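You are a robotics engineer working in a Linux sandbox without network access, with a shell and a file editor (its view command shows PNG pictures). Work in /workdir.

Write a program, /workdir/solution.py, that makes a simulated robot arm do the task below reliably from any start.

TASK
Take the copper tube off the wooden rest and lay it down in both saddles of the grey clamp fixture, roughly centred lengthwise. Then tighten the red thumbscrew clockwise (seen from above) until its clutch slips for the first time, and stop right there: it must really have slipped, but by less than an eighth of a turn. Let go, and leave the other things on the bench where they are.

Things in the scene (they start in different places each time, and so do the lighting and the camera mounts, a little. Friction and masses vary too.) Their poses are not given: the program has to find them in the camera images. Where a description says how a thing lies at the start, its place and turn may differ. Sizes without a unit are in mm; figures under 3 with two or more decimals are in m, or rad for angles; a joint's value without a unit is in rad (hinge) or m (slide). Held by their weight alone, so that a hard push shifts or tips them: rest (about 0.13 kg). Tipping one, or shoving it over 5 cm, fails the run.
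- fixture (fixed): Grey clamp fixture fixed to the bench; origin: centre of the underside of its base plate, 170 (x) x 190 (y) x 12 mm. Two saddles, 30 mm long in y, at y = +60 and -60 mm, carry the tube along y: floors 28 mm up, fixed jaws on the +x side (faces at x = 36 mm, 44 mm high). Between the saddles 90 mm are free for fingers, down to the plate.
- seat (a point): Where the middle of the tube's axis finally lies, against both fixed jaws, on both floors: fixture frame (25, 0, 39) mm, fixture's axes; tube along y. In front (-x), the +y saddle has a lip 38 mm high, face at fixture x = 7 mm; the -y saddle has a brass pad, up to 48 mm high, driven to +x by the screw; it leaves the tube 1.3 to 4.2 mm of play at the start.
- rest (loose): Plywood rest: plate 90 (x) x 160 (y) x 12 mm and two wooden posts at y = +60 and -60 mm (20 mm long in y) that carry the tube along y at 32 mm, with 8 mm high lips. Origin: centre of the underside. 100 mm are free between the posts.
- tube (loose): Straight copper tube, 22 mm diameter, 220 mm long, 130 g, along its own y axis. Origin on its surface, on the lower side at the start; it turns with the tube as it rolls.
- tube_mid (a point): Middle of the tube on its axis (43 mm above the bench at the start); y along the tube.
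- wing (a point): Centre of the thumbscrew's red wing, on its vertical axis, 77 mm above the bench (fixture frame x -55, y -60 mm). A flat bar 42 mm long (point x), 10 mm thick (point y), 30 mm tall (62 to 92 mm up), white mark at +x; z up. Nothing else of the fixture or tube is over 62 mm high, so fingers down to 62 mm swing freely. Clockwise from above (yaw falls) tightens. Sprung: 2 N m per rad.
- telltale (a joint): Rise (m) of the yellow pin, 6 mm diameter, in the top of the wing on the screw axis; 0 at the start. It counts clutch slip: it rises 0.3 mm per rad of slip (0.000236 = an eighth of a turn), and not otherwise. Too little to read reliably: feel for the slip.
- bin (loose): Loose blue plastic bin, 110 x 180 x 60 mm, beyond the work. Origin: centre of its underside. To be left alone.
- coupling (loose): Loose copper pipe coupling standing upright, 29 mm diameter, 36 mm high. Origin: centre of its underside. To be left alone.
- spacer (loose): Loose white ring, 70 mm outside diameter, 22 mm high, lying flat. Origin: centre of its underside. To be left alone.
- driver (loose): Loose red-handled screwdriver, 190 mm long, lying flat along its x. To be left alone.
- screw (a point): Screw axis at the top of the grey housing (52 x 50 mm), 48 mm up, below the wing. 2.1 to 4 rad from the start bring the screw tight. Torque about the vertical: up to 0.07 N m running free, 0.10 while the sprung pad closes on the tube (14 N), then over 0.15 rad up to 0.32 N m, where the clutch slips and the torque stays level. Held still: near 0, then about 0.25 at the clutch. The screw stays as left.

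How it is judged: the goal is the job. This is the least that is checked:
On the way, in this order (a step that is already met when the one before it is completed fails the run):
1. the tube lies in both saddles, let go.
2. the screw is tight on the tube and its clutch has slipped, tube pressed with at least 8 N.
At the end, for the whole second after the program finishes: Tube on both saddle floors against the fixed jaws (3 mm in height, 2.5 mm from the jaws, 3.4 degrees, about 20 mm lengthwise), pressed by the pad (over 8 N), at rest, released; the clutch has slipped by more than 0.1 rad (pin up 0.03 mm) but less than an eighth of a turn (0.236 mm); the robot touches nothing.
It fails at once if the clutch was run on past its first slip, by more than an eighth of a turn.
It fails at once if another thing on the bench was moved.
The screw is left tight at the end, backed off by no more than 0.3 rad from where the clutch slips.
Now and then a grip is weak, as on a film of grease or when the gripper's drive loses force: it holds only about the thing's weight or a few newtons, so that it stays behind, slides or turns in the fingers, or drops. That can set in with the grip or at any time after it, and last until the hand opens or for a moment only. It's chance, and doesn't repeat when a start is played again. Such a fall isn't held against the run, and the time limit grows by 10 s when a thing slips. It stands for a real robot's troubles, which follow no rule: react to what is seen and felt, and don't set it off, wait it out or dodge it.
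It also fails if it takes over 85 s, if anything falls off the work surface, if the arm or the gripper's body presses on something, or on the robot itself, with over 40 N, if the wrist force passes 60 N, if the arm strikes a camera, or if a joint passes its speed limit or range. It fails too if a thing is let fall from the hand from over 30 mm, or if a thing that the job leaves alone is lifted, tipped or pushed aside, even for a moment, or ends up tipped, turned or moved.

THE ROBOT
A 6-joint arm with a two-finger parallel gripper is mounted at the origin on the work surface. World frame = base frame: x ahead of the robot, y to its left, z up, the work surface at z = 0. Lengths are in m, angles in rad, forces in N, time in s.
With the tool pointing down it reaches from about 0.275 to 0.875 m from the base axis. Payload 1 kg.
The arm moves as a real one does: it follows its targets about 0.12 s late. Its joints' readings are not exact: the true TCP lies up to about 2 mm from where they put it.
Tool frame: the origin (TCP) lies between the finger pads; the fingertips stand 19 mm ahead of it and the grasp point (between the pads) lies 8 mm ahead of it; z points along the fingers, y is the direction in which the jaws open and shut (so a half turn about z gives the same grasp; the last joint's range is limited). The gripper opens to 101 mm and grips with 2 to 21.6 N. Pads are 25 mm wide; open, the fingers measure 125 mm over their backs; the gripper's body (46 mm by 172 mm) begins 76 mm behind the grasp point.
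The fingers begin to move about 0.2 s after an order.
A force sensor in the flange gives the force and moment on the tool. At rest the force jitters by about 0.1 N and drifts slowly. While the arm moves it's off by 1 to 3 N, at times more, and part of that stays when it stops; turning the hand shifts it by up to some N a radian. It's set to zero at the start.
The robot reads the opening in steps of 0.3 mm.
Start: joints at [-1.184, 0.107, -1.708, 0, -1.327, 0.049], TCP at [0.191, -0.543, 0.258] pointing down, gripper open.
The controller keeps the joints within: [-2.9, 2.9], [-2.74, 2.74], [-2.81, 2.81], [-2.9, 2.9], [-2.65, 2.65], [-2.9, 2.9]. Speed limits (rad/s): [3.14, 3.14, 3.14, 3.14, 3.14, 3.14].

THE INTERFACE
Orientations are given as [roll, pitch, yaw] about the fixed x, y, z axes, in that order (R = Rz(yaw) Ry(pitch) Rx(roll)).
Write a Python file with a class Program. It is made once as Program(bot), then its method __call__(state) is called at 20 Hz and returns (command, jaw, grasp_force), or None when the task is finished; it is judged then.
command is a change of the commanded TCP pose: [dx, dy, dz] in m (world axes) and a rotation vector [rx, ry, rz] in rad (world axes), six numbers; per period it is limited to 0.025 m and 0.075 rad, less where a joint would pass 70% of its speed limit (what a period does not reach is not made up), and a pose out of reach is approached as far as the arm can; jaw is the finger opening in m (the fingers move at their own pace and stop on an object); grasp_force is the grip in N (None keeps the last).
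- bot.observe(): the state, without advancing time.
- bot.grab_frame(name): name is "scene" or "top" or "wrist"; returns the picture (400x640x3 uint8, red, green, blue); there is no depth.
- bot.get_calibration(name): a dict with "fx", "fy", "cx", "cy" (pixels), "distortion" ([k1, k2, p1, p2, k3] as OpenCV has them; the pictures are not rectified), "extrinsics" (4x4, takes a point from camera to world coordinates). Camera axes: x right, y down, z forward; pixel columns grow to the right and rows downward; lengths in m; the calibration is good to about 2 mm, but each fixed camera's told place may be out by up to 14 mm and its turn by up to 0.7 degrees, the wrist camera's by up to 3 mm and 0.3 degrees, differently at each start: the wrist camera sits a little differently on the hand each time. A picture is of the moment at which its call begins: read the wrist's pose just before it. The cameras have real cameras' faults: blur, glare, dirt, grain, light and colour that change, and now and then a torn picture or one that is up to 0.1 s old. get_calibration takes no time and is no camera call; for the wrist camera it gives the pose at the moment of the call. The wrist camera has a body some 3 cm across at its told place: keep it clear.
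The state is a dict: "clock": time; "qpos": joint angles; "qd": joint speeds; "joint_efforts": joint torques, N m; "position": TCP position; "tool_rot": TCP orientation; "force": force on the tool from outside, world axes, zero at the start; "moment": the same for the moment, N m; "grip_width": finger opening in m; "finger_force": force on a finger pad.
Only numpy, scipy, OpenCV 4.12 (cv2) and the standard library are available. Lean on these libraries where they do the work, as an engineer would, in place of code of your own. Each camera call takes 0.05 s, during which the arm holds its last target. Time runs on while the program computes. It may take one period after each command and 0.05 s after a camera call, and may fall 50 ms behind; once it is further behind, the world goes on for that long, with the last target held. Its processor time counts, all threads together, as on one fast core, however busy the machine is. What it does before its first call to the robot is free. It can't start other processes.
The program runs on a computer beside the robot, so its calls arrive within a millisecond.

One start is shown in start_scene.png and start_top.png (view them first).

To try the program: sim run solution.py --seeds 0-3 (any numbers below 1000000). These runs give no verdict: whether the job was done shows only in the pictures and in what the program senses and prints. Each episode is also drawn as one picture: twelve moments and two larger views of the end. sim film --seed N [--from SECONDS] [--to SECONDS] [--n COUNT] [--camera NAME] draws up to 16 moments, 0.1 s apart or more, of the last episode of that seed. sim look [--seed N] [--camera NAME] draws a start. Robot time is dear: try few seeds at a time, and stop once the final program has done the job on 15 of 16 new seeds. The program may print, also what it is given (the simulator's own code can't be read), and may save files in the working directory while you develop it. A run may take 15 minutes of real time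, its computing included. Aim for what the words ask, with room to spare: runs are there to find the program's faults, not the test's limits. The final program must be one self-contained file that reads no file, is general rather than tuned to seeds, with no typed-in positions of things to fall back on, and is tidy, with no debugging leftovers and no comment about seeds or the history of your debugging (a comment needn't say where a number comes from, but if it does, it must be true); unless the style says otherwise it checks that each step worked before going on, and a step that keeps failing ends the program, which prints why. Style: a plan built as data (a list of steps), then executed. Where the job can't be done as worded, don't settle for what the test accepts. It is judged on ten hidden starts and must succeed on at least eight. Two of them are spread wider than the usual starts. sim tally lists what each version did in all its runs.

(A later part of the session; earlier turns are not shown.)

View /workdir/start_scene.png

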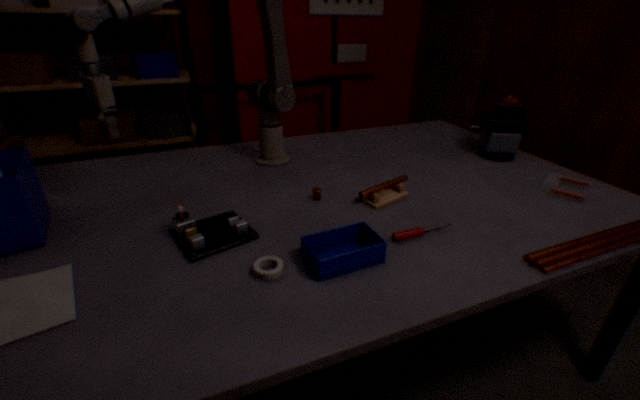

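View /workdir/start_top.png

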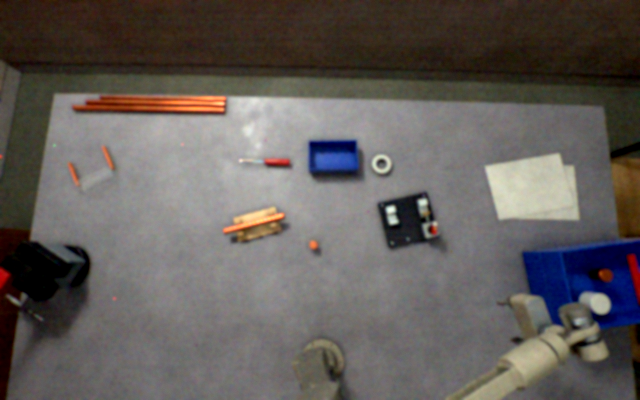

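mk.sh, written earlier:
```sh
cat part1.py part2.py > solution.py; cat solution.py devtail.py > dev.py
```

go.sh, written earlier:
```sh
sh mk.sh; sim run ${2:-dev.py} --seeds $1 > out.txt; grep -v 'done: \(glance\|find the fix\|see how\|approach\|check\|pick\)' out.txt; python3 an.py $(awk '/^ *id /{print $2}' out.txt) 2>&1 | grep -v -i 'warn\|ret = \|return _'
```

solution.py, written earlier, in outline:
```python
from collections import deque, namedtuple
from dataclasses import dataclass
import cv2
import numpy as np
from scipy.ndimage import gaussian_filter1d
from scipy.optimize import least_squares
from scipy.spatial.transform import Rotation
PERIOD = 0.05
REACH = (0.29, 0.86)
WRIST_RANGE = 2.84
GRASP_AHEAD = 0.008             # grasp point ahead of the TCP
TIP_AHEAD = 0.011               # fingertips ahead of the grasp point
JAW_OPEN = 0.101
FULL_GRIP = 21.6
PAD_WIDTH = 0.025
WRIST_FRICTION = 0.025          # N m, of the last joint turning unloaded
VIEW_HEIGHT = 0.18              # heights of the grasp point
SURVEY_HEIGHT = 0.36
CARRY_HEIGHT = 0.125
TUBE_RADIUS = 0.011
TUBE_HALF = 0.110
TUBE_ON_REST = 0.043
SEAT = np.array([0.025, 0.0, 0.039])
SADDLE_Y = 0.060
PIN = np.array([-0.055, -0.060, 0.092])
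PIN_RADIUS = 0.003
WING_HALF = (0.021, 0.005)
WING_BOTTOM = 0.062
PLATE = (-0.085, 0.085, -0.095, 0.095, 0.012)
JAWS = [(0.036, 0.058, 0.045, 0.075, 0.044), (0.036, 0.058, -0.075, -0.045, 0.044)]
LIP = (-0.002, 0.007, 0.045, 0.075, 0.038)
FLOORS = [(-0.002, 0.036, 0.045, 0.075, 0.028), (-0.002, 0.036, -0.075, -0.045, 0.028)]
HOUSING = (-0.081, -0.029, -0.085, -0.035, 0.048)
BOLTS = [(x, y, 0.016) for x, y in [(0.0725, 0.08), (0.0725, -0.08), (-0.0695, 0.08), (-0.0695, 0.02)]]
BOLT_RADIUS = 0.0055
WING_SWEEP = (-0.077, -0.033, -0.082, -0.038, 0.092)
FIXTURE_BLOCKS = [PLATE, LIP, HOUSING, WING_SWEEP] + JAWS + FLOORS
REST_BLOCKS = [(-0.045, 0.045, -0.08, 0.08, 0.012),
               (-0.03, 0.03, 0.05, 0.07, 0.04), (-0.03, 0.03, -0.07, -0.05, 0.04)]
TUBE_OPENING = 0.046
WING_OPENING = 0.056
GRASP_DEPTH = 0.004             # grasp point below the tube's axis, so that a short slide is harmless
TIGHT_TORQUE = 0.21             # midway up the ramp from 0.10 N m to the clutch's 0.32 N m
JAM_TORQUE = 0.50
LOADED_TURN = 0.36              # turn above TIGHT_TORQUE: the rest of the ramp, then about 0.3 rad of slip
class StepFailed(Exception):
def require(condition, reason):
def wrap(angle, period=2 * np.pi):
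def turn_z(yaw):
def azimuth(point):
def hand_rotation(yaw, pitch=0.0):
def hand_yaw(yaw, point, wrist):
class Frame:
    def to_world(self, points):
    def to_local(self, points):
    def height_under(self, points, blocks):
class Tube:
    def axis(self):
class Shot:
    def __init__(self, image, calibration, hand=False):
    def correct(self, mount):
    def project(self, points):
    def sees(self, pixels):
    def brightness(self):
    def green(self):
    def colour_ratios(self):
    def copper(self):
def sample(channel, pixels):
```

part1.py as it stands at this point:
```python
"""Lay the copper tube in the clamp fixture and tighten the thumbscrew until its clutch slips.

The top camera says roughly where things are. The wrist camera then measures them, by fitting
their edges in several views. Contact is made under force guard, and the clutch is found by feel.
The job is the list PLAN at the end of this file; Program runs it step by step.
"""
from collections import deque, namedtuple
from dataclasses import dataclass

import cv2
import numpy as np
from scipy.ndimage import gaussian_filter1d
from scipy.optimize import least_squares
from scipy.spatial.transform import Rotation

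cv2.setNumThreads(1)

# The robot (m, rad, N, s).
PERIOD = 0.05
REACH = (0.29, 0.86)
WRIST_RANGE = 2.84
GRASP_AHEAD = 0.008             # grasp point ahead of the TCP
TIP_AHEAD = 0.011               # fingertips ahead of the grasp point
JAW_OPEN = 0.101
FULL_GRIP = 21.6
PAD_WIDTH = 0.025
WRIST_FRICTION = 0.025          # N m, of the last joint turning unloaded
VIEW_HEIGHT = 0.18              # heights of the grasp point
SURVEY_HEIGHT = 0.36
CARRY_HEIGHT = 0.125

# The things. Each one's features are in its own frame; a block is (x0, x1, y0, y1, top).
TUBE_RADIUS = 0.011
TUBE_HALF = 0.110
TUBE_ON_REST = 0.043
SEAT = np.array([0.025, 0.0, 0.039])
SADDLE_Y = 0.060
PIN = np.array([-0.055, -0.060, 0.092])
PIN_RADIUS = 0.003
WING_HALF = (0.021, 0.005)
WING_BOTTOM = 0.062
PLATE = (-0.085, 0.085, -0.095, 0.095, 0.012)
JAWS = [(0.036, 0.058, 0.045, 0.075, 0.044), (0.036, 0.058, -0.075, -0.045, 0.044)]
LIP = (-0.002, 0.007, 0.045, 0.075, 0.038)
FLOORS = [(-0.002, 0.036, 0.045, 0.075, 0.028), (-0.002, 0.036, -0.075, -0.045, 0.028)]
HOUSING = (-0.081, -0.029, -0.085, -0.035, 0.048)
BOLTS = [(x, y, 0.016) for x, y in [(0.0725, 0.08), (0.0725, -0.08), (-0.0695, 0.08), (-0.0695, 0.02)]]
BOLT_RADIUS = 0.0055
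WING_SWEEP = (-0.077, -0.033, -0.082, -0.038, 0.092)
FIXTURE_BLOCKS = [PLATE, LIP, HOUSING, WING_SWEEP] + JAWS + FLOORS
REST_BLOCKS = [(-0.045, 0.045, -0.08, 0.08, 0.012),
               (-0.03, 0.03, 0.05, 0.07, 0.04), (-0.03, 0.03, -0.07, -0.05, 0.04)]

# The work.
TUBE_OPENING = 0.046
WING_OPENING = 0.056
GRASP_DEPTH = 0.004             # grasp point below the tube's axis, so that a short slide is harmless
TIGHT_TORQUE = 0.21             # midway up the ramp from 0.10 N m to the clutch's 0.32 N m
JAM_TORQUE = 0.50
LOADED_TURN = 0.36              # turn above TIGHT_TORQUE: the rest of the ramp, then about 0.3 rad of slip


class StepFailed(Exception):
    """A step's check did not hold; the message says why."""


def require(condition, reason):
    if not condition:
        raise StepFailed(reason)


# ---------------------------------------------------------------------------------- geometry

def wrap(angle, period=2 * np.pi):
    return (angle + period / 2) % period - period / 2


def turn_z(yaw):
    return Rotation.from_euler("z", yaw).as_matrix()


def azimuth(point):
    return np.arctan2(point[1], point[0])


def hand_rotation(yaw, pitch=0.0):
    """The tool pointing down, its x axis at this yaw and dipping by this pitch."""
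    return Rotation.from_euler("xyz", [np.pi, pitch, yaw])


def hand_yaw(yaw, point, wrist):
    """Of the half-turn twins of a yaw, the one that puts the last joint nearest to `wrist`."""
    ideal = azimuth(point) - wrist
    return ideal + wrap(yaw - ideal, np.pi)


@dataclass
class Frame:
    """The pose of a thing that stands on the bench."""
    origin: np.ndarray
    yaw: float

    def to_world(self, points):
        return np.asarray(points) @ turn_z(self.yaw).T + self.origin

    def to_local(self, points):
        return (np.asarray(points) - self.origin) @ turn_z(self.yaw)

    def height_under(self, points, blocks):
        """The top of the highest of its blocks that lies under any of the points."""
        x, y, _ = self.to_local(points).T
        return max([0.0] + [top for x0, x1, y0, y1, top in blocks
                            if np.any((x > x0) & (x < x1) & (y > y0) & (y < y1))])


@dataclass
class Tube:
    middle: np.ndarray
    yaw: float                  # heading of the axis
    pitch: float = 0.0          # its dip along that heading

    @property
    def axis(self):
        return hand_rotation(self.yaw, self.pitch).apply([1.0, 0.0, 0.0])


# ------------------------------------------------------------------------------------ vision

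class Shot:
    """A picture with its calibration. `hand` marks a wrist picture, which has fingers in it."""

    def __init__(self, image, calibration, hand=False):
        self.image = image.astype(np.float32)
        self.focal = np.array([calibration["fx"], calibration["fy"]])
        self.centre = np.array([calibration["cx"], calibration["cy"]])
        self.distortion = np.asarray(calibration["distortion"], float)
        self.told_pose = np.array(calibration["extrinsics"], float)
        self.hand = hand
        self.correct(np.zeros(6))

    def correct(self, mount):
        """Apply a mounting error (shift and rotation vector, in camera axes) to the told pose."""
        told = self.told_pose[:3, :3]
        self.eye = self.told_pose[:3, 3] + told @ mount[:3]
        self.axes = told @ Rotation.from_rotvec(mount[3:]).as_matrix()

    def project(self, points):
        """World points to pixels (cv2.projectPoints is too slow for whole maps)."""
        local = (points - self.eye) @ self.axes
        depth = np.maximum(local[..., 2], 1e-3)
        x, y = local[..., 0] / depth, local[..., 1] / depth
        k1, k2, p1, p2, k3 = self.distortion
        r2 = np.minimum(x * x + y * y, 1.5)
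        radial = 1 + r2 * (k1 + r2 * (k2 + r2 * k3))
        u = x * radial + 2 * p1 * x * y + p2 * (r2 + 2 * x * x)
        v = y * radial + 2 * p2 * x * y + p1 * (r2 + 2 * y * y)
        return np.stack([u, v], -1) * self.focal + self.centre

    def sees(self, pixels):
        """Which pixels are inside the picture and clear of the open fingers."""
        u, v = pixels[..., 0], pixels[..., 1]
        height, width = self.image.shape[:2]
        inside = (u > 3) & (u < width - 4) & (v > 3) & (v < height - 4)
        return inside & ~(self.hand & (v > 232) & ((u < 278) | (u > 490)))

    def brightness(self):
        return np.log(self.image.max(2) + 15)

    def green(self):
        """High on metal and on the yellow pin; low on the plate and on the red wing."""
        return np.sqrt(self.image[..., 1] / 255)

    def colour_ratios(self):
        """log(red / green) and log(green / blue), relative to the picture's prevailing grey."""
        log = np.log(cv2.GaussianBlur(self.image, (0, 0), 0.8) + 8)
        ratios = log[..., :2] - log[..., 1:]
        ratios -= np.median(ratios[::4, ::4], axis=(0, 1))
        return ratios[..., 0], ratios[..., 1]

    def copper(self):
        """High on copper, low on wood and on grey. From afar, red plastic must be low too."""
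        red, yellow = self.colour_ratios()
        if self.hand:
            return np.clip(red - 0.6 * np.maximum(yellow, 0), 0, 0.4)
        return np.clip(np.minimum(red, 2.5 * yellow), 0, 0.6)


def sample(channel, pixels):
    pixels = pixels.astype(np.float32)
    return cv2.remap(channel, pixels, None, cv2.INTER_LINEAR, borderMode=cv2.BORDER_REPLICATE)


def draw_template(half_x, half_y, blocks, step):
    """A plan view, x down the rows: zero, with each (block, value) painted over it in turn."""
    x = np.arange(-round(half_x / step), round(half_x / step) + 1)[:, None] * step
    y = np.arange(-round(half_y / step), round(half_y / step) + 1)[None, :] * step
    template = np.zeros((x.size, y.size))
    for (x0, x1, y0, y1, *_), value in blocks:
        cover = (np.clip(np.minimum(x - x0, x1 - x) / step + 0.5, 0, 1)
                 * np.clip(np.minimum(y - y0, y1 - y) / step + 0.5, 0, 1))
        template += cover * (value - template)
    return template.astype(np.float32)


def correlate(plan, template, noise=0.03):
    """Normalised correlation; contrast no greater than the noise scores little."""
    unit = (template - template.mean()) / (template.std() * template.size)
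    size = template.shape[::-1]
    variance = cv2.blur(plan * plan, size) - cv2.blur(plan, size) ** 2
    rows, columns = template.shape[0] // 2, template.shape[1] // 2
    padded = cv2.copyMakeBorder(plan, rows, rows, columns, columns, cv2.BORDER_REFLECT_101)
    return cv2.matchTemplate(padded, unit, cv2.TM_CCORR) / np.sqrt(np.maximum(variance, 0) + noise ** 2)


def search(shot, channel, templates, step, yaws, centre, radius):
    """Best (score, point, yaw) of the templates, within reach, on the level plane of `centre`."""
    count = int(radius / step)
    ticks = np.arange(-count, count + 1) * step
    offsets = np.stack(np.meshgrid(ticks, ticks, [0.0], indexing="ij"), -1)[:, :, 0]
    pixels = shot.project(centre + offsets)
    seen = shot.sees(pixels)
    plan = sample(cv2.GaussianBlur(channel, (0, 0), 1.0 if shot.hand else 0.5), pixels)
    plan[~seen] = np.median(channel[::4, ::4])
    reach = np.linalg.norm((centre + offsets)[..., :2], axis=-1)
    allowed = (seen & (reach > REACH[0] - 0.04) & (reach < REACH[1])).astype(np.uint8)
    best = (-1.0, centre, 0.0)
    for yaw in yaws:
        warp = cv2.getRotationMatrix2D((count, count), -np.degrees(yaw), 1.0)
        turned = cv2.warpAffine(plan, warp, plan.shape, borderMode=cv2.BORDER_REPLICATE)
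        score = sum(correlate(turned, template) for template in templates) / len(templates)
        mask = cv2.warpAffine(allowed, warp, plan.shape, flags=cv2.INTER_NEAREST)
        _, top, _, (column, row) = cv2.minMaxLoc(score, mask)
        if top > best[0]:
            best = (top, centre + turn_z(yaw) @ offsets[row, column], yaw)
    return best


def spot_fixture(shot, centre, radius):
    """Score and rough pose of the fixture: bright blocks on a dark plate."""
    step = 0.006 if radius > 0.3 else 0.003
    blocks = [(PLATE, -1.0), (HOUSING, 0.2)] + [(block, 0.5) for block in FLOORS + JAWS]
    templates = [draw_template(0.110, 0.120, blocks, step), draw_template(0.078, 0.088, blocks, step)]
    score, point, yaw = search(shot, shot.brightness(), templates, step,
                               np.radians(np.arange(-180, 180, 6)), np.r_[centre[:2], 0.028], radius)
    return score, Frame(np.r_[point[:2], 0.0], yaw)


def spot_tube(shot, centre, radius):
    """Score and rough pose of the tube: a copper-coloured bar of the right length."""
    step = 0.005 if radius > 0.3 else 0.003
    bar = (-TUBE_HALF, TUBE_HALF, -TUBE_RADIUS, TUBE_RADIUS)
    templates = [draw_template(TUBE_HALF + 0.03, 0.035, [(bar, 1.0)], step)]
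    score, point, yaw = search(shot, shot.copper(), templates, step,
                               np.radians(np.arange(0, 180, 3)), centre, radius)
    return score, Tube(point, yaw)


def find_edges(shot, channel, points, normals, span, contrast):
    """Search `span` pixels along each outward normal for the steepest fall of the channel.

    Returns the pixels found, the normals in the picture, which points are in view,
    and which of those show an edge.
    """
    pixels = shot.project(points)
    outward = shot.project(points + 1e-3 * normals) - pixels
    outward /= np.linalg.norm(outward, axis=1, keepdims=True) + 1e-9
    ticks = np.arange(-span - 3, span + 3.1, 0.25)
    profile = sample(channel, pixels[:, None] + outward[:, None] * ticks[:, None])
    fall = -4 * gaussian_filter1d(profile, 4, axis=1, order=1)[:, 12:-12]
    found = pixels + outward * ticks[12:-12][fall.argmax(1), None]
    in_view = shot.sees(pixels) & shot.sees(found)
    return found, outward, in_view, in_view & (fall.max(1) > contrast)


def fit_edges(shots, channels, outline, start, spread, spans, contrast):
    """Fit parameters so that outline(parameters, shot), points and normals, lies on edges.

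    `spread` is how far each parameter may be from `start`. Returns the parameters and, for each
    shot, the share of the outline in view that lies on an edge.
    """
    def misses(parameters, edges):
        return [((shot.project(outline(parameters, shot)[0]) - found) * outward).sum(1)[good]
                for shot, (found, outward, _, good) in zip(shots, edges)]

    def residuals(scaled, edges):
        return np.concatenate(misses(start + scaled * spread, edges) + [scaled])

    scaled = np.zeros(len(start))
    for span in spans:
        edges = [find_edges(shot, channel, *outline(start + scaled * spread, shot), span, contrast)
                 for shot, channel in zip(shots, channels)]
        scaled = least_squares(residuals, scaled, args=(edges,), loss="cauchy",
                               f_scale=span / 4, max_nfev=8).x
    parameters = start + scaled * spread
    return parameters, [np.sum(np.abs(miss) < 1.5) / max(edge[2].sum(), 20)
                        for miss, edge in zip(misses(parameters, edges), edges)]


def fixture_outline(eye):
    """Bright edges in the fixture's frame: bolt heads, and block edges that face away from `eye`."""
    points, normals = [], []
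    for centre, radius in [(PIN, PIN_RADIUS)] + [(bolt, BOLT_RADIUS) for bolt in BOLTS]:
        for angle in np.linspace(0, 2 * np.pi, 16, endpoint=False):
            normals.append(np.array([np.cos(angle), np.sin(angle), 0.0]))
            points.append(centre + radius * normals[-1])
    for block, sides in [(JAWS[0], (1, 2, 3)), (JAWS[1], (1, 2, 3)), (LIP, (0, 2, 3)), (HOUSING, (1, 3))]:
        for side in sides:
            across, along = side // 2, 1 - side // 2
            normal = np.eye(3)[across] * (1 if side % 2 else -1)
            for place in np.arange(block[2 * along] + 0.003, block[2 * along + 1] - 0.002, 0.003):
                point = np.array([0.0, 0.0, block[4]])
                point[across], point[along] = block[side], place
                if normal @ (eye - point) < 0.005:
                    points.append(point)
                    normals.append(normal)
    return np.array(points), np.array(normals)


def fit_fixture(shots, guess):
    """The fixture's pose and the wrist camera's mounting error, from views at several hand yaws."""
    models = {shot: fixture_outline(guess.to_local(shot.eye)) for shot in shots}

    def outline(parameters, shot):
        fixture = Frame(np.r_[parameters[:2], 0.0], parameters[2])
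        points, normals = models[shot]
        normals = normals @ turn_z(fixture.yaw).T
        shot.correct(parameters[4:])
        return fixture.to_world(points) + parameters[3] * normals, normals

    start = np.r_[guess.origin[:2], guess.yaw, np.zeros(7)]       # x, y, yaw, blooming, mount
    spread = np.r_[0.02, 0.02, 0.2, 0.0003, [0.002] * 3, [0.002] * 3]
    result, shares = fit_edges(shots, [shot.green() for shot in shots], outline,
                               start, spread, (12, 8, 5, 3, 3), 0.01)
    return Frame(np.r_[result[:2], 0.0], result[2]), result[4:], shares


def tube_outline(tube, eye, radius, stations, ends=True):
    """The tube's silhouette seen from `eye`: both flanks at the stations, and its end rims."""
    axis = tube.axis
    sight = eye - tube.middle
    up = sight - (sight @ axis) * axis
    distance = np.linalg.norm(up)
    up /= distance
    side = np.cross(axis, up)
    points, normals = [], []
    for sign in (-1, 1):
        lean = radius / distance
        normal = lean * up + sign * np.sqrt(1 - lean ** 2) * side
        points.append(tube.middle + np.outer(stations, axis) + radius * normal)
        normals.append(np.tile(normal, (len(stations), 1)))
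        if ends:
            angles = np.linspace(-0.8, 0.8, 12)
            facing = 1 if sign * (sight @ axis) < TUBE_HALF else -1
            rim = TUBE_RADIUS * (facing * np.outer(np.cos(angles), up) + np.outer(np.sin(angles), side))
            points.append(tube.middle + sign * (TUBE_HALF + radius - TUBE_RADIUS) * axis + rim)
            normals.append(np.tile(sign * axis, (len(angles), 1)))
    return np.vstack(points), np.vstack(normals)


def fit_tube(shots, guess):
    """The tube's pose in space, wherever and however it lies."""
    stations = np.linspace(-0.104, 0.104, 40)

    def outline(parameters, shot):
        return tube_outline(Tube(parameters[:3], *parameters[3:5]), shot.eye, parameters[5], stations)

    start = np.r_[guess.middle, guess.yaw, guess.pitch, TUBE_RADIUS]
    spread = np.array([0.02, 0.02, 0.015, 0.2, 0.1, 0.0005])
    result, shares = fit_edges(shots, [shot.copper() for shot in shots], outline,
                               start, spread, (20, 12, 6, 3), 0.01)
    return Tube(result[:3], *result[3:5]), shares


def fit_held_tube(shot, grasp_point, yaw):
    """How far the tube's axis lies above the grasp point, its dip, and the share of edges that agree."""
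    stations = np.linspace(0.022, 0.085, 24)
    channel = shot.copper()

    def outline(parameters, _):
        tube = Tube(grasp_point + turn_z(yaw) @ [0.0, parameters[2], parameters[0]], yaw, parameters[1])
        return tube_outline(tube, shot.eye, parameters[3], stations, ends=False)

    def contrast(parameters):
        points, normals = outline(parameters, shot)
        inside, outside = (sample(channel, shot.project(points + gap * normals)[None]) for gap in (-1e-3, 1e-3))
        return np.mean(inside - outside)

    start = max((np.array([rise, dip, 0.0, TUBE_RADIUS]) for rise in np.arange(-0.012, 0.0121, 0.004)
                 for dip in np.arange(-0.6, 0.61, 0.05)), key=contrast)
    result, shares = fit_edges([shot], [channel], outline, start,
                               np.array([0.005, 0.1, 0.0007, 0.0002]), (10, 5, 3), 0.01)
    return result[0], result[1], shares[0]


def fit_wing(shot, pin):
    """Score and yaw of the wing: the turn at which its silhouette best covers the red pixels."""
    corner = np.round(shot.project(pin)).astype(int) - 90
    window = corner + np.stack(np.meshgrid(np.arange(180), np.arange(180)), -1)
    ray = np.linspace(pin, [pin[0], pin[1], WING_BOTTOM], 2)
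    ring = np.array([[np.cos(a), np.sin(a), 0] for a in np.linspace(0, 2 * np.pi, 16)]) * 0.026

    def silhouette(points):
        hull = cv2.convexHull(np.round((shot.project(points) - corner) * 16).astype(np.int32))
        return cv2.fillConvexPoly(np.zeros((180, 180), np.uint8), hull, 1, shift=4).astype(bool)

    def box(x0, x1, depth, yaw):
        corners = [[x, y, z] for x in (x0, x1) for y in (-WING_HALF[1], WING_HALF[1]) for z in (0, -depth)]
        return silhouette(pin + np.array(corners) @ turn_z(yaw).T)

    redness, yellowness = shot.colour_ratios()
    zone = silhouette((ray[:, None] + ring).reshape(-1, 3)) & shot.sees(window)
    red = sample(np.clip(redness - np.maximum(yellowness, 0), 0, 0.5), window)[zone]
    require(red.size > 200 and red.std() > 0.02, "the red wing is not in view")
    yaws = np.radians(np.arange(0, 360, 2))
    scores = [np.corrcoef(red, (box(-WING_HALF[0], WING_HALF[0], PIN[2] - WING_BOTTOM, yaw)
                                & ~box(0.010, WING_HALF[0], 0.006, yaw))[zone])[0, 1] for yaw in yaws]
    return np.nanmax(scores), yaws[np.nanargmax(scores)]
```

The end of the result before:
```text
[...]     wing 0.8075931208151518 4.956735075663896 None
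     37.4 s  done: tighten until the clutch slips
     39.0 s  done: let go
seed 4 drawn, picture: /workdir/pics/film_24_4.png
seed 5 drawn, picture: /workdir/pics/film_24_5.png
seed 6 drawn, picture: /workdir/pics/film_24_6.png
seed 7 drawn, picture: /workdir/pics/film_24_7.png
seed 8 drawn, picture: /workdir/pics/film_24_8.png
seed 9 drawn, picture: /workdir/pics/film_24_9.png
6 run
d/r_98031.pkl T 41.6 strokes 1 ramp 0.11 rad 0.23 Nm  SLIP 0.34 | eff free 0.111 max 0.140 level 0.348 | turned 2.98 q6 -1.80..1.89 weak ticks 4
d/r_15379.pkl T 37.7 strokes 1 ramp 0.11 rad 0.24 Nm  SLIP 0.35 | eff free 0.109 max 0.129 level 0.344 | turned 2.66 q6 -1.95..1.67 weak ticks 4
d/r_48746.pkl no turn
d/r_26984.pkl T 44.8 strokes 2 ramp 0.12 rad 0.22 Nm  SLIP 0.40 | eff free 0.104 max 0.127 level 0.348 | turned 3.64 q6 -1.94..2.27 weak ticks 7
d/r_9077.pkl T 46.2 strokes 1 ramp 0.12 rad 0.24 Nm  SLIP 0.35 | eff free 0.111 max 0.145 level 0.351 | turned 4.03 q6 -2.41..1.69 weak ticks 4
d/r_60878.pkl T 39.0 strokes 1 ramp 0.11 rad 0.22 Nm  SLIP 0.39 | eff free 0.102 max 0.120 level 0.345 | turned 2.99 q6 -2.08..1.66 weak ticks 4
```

```bash
cd /workdir; cat > v5.py <<'E'
from solution import *
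import pickle,sys
def load(i):
    D=pickle.load(open('d/r_%s.pkl'%i,'rb'));S=[]
    for t,im,c,h,m,st in D['shots']:
        s=Shot(im,c,h);s.t=t;s.st=st
        if h:s.correct(m)
        S.append(s)
    return D,S,Frame(*D['fx']) if D['fx'] else None
if __name__=='__main__':
  rows=[]
  for i in sys.argv[1:]:
    D,S,F=load(i);a=[];b=[]
    for s in S[6:9]:
        im=s.image.astype(np.uint8).copy();c=cv2.cvtColor(np.clip(s.copper()*600,0,255).astype(np.uint8),8)
        if s is not S[6]:
          for p in s.project(tube_outline(Tube(F.to_world(SEAT),F.yaw+np.pi/2),s.eye,.011,np.linspace(-.1,.1,30))[0]):
            for x in (im,c):cv2.circle(x,tuple(np.round(p).astype(int)),1,(0,255,0),-1)
        a.append(im);b.append(c)
    rows+=[np.hstack(a),np.hstack(b)]
  cv2.imwrite('m.png',np.vstack(rows)[...,::-1])
E
python3 v5.py 48746 60878
```

View /workdir/m.png

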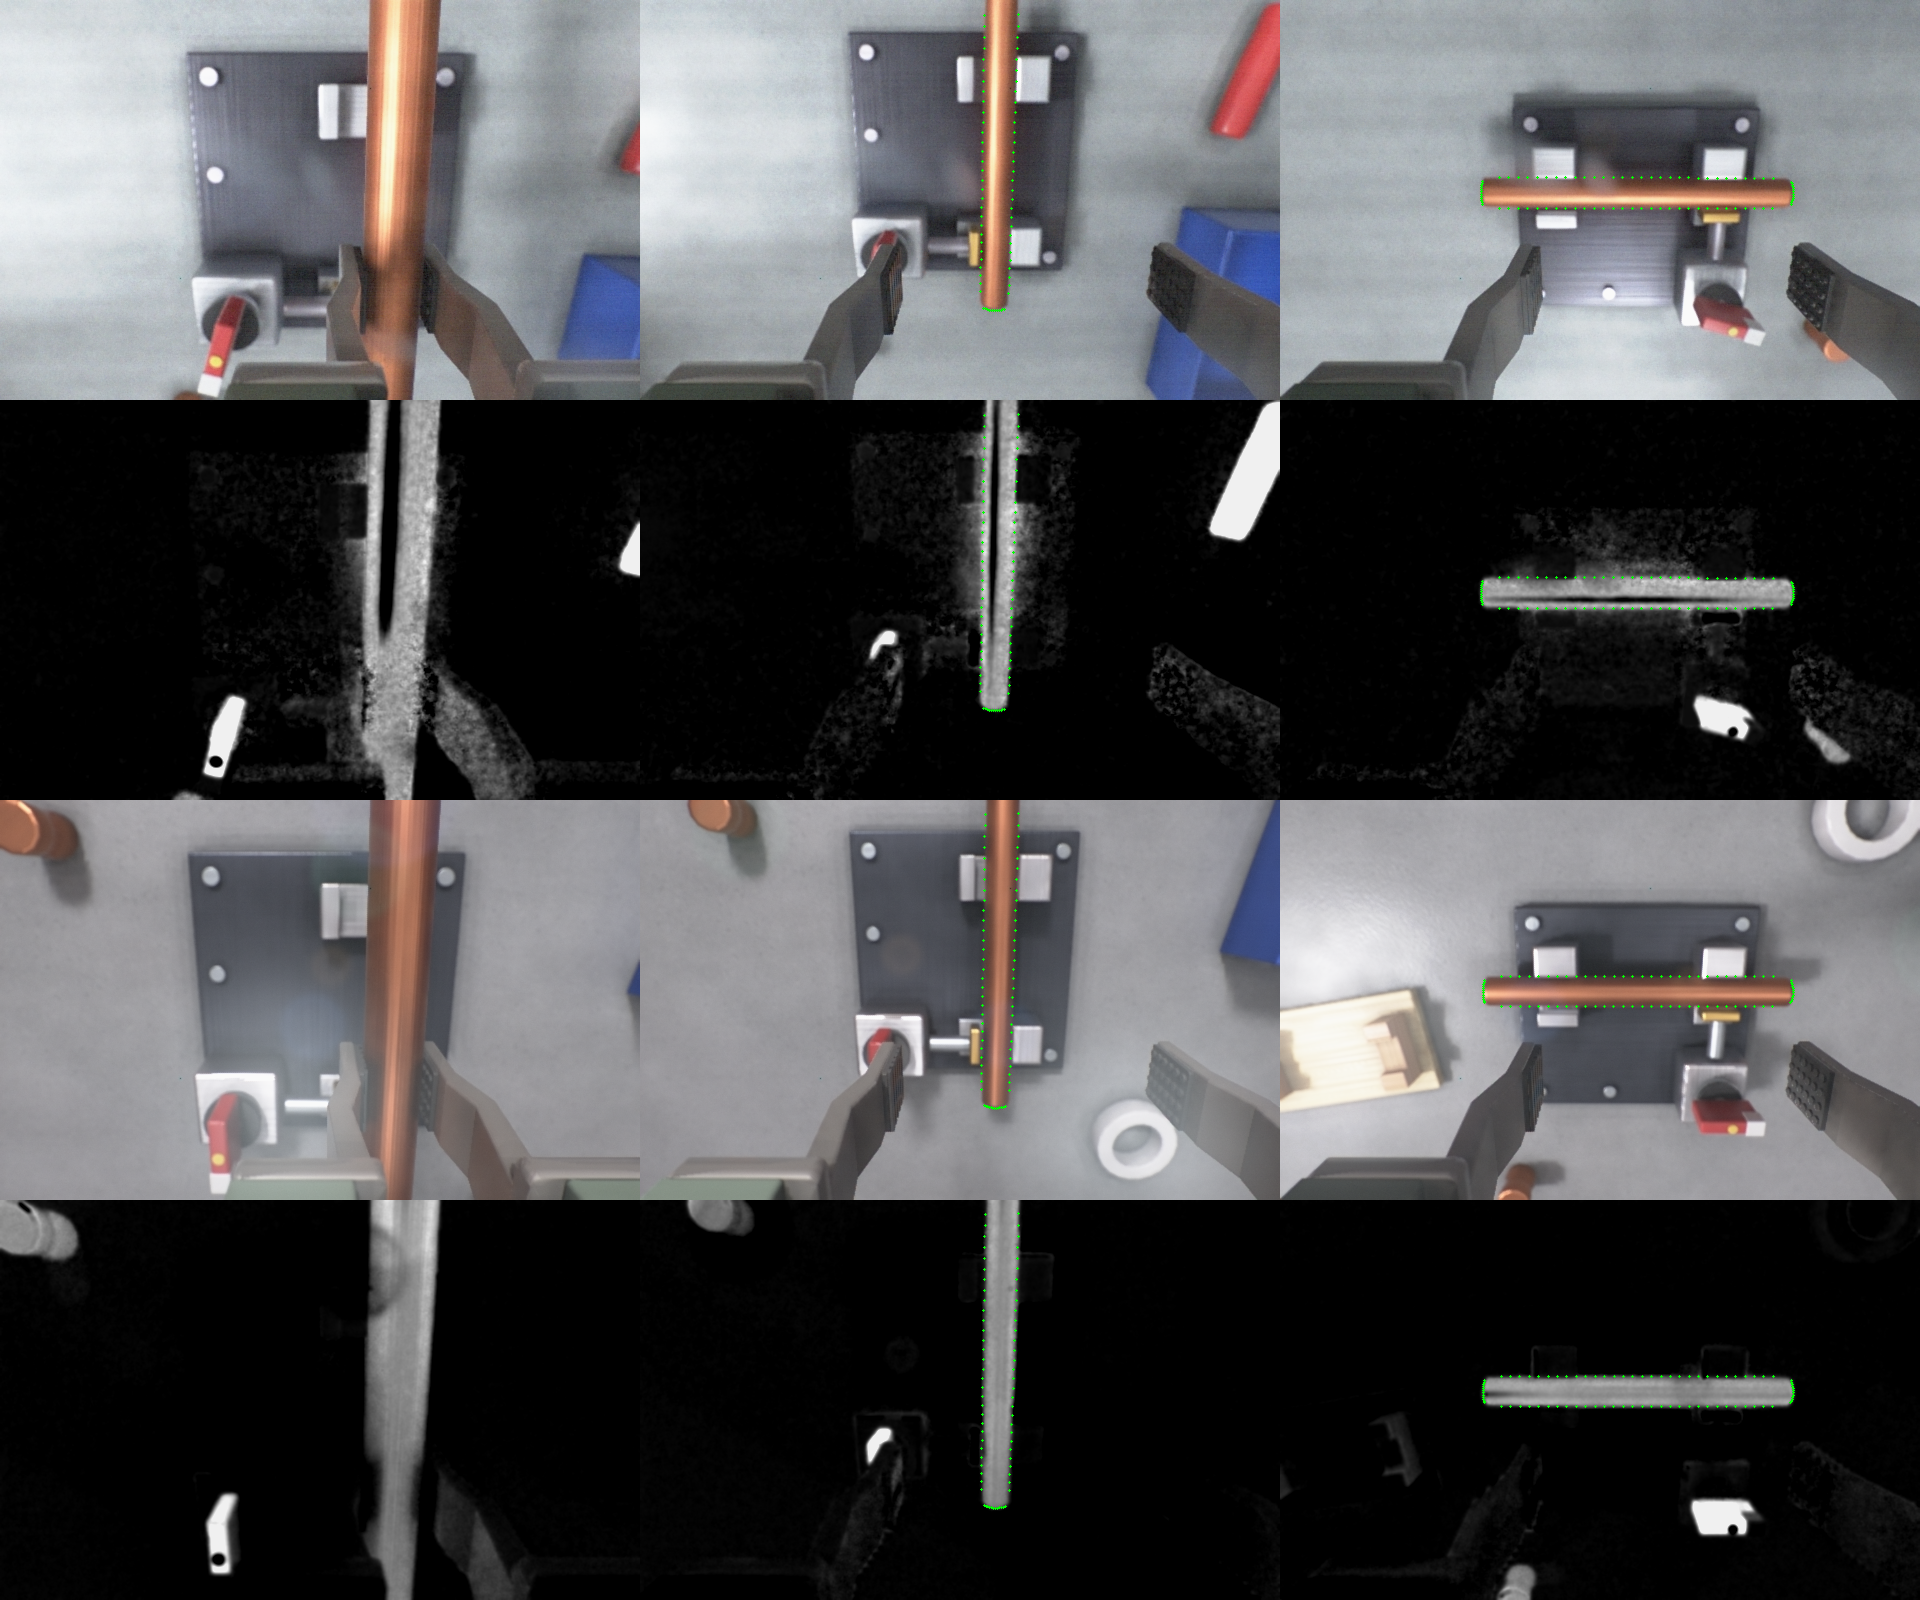

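```bash
cd /workdir; python3 - <<'E'
s=open('part1.py').read()
s=s.replace('''    def residuals(scaled, edges):
        return np.concatenate(misses(start + scaled * spread, edges) + [scaled])
''','''    def residuals(scaled, edges, tolerance):
        """A Cauchy loss on the edges only: the priors stay quadratic."""
        miss = np.concatenate(misses(start + scaled * spread, edges))
        return np.r_[np.sign(miss) * tolerance * np.sqrt(np.log1p((miss / tolerance) ** 2)), scaled]
''').replace('''args=(edges,), loss="cauchy",
                               f_scale=span / 4, max_nfev=8).x''','''args=(edges, span / 4), max_nfev=8).x''')
open('part1.py','w').write(s)
E
sh mk.sh; cat > t4.py <<'E'
from v5 import *
import solution,glob
np.set_printoptions(precision=1,suppress=True,linewidth=200)
def mk(off,k,w):
    def copper(self):
        log=np.log(cv2.GaussianBlur(self.image,(0,0),.8)+off);r=log[...,:2]-log[...,1:];r-=np.median(r[::4,::4],axis=(0,1))
        c=np.clip(r[...,0]-w*np.maximum(r[...,1],0),0,.4)
        return cv2.morphologyEx(c,cv2.MORPH_CLOSE,np.ones((k,k))) if k else c
    return copper
R=[load(f[4:-4]) for f in sorted(glob.glob('d/r_*'))]
for v in [(8,0,.6),(8,15,.6),(40,15,.6),(80,15,.6),(80,15,.4),(150,15,.5),(80,21,.5)]:
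    Shot.copper=mk(*v);o=[]
    for D,S,F in R:
        p=S[4].st['position'];sc,g=spot_tube(S[4],np.r_[p[:2],.043],.25);g=fit_tube(S[4:5],g)[0];t,sh=fit_tube(S[4:6],g)
        st=S[6].st;h=fit_held_tube(S[6],st['position']-[0,0,.008],st['tool_rot'][2])
        u,sh2=fit_tube(S[7:9],Tube(F.to_world(SEAT),F.yaw+np.pi/2));m=F.to_local(u.middle)-SEAT
        o.append([sc*100,(t.middle[2]-.043)*1e3,t.pitch*60,min(sh)*100,(h[0]-.003)*1e3,h[1]*60,h[2]*100,m[0]*1e3,m[2]*1e3,u.pitch*60,min(sh2)*100])
    o=np.array(o);print(v);print('  ',o.min(0));print('  ',o.max(0))
E
export OMP_NUM_THREADS=1 OPENBLAS_NUM_THREADS=1; python3 t4.py
```

```text
(8, 0, 0.6)
   [81.2  0.7 -0.4 84.8 -3.1 -0.8 79.2 -0.6 -0.7 -2.6 60.9]
   [91.4  1.2  0.3 94.2  0.4  1.3 93.8  4.9  4.6  0.4 82.7]
(8, 15, 0.6)
   [82.6  0.6 -0.3 84.8 -3.2 -1.2 81.2 -0.5 -0.7 -2.3 70.7]
   [92.1  1.3  0.2 94.2  1.2  2.4 93.8  0.4  0.5  0.1 83.7]
(40, 15, 0.6)
   [80.4  0.6 -0.3 85.9 -3.  -0.6 85.4 -0.5 -0.5 -2.1 76. ]
   [89.1  1.2  0.2 97.8  0.5  1.2 97.9  0.3  0.8  0.4 91.3]
(80, 15, 0.6)
   [77.4  0.6 -0.3 85.9 -2.8 -0.7 89.6 -0.5 -0.5 -1.4 79.8]
   [ 86.4   1.2   0.2  96.7   0.7   1.3 100.    0.4   1.    0.6  92.3]
(80, 15, 0.4)
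   [75.6  0.5 -0.3 80.4 -2.9 -0.6 93.8 -0.4 -0.6 -1.  83.7]
   [ 86.    1.2   0.3  97.8   0.4   1.2 100.    0.4   0.8   0.6  94.6]
(150, 15, 0.5)
   [71.4  0.5 -0.3 70.7 -2.5 -0.6 93.8 -0.4 -0.6 -0.8 85.6]
   [ 82.    1.1   0.3  98.9   0.5   1.1 100.    0.4   1.    0.6  94.6]
(80, 21, 0.5)
   [76.6  0.5 -0.3 84.8 -2.9 -0.6 89.6 -0.5 -0.6 -1.3 76.9]
   [ 86.5   1.3   0.3  97.8   0.4   1.3 100.    0.3   0.8   0.5  94.2]
```

```bash
cd /workdir; python3 - <<'E'
s=open('part1.py').read()
i=s.index("    def colour_ratios");j=s.index("def sample(")
s=s[:i]+'''    def colour_ratios(self, dark=8):
        """log(red / green) and log(green / blue), relative to the picture's prevailing grey.

        Pixels no brighter than `dark` count for little.
        """
        log = np.log(cv2.GaussianBlur(self.image, (0, 0), 0.8) + dark)
        ratios = log[..., :2] - log[..., 1:]
        ratios -= np.median(ratios[::4, ::4], axis=(0, 1))
        return ratios[..., 0], ratios[..., 1]

    def copper(self):
        """High on copper, low on wood and on grey."""
        if not self.hand:       # from afar only its hue tells the tube from a red handle
            red, yellow = self.colour_ratios()
            return np.clip(np.minimum(red, 2.5 * yellow), 0, 0.6)
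        red, yellow = self.colour_ratios(dark=60)
        copper = np.clip(red - 0.5 * np.maximum(yellow, 0), 0, 0.3)
        return cv2.morphologyEx(copper, cv2.MORPH_CLOSE, np.ones((17, 17)))     # fills highlights


'''+s[j:]
open('part1.py','w').write(s)
E
sh go.sh 10-17
```

```text
seed 10: ran (14.97 s, 0.87 s of it while the program computed)
  peaks (forces smoothed over 0.04 s; joint_speed as a share of its limit): {'wrist_N': 0.69, 'joint_speed': 0.45}
  printed:
    id 81424
      4.2 s  failed: find the fixture: the fixture is not where it seemed to be
      8.8 s  failed: find the fixture: the fixture is not where it seemed to be
     13.4 s  failed: find the fixture: the fixture is not where it seemed to be
    Giving up: could not find the fixture in 3 tries: the fixture is not where it seemed to be
seed 11: ran (45.93 s, 1.02 s of it while the program computed)
  peaks (forces smoothed over 0.04 s; joint_speed as a share of its limit): {'wrist_N': 5.68, 'joint_speed': 0.47}
  printed:
    id 32560
    tube Tube(middle=array([ 0.4927, -0.224 ,  0.0427]), yaw=np.float64(0.9320726929326474), pitch=np.float64(0.007723633274478146))
     14.5 s  done: find the tube
    held 0.0008210516284499819 -0.02531524330159416 1.0
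    touch [0.0252 0.0009 0.0349] 0.03817894837155002 [-1.3409 -0.5138  5.5702]
     25.6 s  done: lay the tube in the saddles
    seated [ 0.0004 -0.0008  0.0022] [[ 0.0002 -0.0608  0.0008]
     [ 0.0005  0.0592  0.0036]]
    wing 0.7902987987689383 5.480333851262195 None
     42.9 s  done: tighten until the clutch slips
     44.6 s  done: let go
seed 12: ran (48.02 s, 0.97 s of it while the program computed)
  peaks (forces smoothed over 0.04 s; joint_speed as a share of its limit): {'wrist_N': 4.91, 'joint_speed': 0.48}
  printed:
    id 49213
    tube Tube(middle=array([0.5465, 0.2779, 0.0437]), yaw=np.float64(1.1928998155722212), pitch=np.float64(0.004215401905992825))
     13.2 s  done: find the tube
    held 0.002591947017351876 0.005038560634605262 1.0
    touch [ 0.026  -0.0002  0.036 ] 0.036408052982648126 [-1.269   0.5181  5.3278]
     24.6 s  done: lay the tube in the saddles
    seated [ 0.0005 -0.0013  0.0008] [[ 0.0005 -0.0613  0.0005]
     [ 0.0004  0.0587  0.0011]]
    wing 0.7819981890508613 5.585053606381854 None
     45.0 s  done: tighten until the clutch slips
     46.7 s  done: let go
seed 13: ran (43.36 s, 1.01 s of it while the program computed)
  peaks (forces smoothed over 0.04 s; joint_speed as a share of its limit): {'wrist_N': 5.12, 'joint_speed': 0.48}
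  printed:
    id 55975
    tube Tube(middle=array([0.5704, 0.2651, 0.043 ]), yaw=np.float64(1.4025128408360172), pitch=np.float64(0.005501045247768035))
     12.6 s  done: find the tube
    held 0.002911556119924567 0.013755087817008932 0.9583333333333334
    touch [ 0.026  -0.0008  0.0352] 0.036088443880075434 [-0.3705  0.9706  5.4327]
     23.8 s  done: lay the tube in the saddles
    seated [ 0.0008 -0.0011  0.0008] [[ 0.0007 -0.0611  0.0003]
     [ 0.001   0.0589  0.0013]]
    wing 0.8371301837874595 5.305800926062762 None
     40.4 s  done: tighten until the clutch slips
     42.1 s  done: let go
seed 14: ran (41.38 s, 1.13 s of it while the program computed)
  peaks (forces smoothed over 0.04 s; joint_speed as a share of its limit): {'wrist_N': 5.42, 'joint_speed': 0.47}
  printed:
    id 6380
    tube Tube(middle=array([0.6588, 0.2516, 0.0437]), yaw=np.float64(2.1323482935595544), pitch=np.float64(0.013766975211357958))
     12.6 s  done: find the tube
    held 0.002404308799750801 0.008455563558270852 1.0
    touch [ 0.0257 -0.0005  0.0357] 0.0365956912002492 [-0.7962  0.1198  5.2086]
     23.1 s  done: lay the tube in the saddles
    seated [ 0.0002 -0.0018  0.0007] [[ 0.0001 -0.0618 -0.0003]
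     [ 0.0003  0.0582  0.0017]]
    wing 0.8418954731105139 5.1661745859032155 None
     38.3 s  done: tighten until the clutch slips
     40.0 s  done: let go
seed 15: ran (41.85 s, 1.0 s of it while the program computed)
  peaks (forces smoothed over 0.04 s; joint_speed as a share of its limit): {'wrist_N': 6.61, 'joint_speed': 0.47}
  printed:
    id 24660
    tube Tube(middle=array([ 0.478 , -0.1725,  0.0437]), yaw=np.float64(1.1885176250279708), pitch=np.float64(-0.00032940809782431267))
     14.4 s  done: find the tube
    held 0.0017746471668809078 0.0021109512824426663 1.0
    touch [0.0248 0.0007 0.0356] 0.03722535283311909 [-1.8452 -0.3373  5.9543]
     24.9 s  done: lay the tube in the saddles
    seated [ 0.0003 -0.0001  0.0021] [[ 0.0001 -0.0601  0.0009]
     [ 0.0006  0.0599  0.0032]]
    wing 0.8273393462805647 4.293509959906051 None
     38.9 s  done: tighten until the clutch slips
     40.5 s  done: let go
seed 16: ran (43.0 s, 1.0 s of it while the program computed)
  peaks (forces smoothed over 0.04 s; joint_speed as a share of its limit): {'wrist_N': 5.18, 'joint_speed': 0.46}
  printed:
    id 42847
    tube Tube(middle=array([0.4366, 0.2352, 0.0436]), yaw=np.float64(2.109529584065672), pitch=np.float64(0.010058520952733997))
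     13.2 s  done: find the tube
    held 0.0004943530724652419 -0.01803722696249179 0.9583333333333334
    touch [ 0.0261 -0.0005  0.0361] 0.038505646927534755 [-0.4612  0.4564  5.472 ]
     24.9 s  done: lay the tube in the saddles
    seated [ 0.0007 -0.0014  0.0011] [[ 0.0007 -0.0613  0.0004]
     [ 0.0007  0.0586  0.0017]]
    wing 0.8406264945994739 4.852015320544236 None
     40.0 s  done: tighten until the clutch slips
     41.7 s  done: let go
seed 17: ran (40.96 s, 1.16 s of it while the program computed)
  peaks (forces smoothed over 0.04 s; joint_speed as a share of its limit): {'wrist_N': 5.82, 'joint_speed': 0.48}
  printed:
    id 40679
    tube Tube(middle=array([ 0.4716, -0.0942,  0.042 ]), yaw=np.float64(1.9033890717686404), pitch=np.float64(0.012810273270095207))
     13.9 s  done: find the tube
    held 0.004346239867586059 0.017740194980931333 1.0
    touch [0.0251 0.0005 0.034 ] 0.03465376013241393 [-1.7083 -0.4063  5.6805]
     24.4 s  done: lay the tube in the saddles
    seated [ 0.0006 -0.0005 -0.0011] [[ 0.0005 -0.0605 -0.0016]
     [ 0.0007  0.0595 -0.0007]]
    wing 0.8278728893446329 4.363323129985824 None
     38.0 s  done: tighten until the clutch slips
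     39.7 s  done: let go
seed 10 drawn, picture: /workdir/pics/film_32_10.png
seed 11 drawn, picture: /workdir/pics/film_32_11.png
seed 12 drawn, picture: /workdir/pics/film_32_12.png
seed 13 drawn, picture: /workdir/pics/film_32_13.png
seed 14 drawn, picture: /workdir/pics/film_32_14.png
seed 15 drawn, picture: /workdir/pics/film_32_15.png
seed 16 drawn, picture: /workdir/pics/film_32_16.png
seed 17 drawn, picture: /workdir/pics/film_32_17.png
8 run
d/r_81424.pkl no turn
d/r_32560.pkl T 44.6 strokes 1 ramp 0.12 rad 0.22 Nm  SLIP 0.36 | eff free 0.111 max 0.139 level 0.348 | turned 3.95 q6 -2.04..1.96 weak ticks 4
d/r_49213.pkl T 46.7 strokes 2 ramp 0.13 rad 0.23 Nm  SLIP 0.36 | eff free 0.108 max 0.139 level 0.342 | turned 3.95 q6 -1.82..2.27 weak ticks 7
d/r_55975.pkl T 42.1 strokes 1 ramp 0.14 rad 0.24 Nm  SLIP 0.37 | eff free 0.111 max 0.154 level 0.348 | turned 3.63 q6 -2.75..1.66 weak ticks 4
d/r_6380.pkl T 40.0 strokes 1 ramp 0.12 rad 0.23 Nm  SLIP 0.36 | eff free 0.112 max 0.133 level 0.343 | turned 3.13 q6 -2.26..1.66 weak ticks 4
d/r_24660.pkl T 40.5 strokes 1 ramp 0.12 rad 0.24 Nm  SLIP 0.35 | eff free 0.111 max 0.143 level 0.348 | turned 2.74 q6 -1.57..2.02 weak ticks 4
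d/r_42847.pkl T 41.7 strokes 1 ramp 0.12 rad 0.25 Nm  SLIP 0.36 | eff free 0.114 max 0.136 level 0.351 | turned 3.12 q6 -2.26..1.65 weak ticks 4
d/r_40679.pkl T 39.7 strokes 1 ramp 0.11 rad 0.22 Nm  SLIP 0.37 | eff free 0.108 max 0.134 level 0.345 | turned 2.63 q6 -2.06..1.85 weak ticks 4
```

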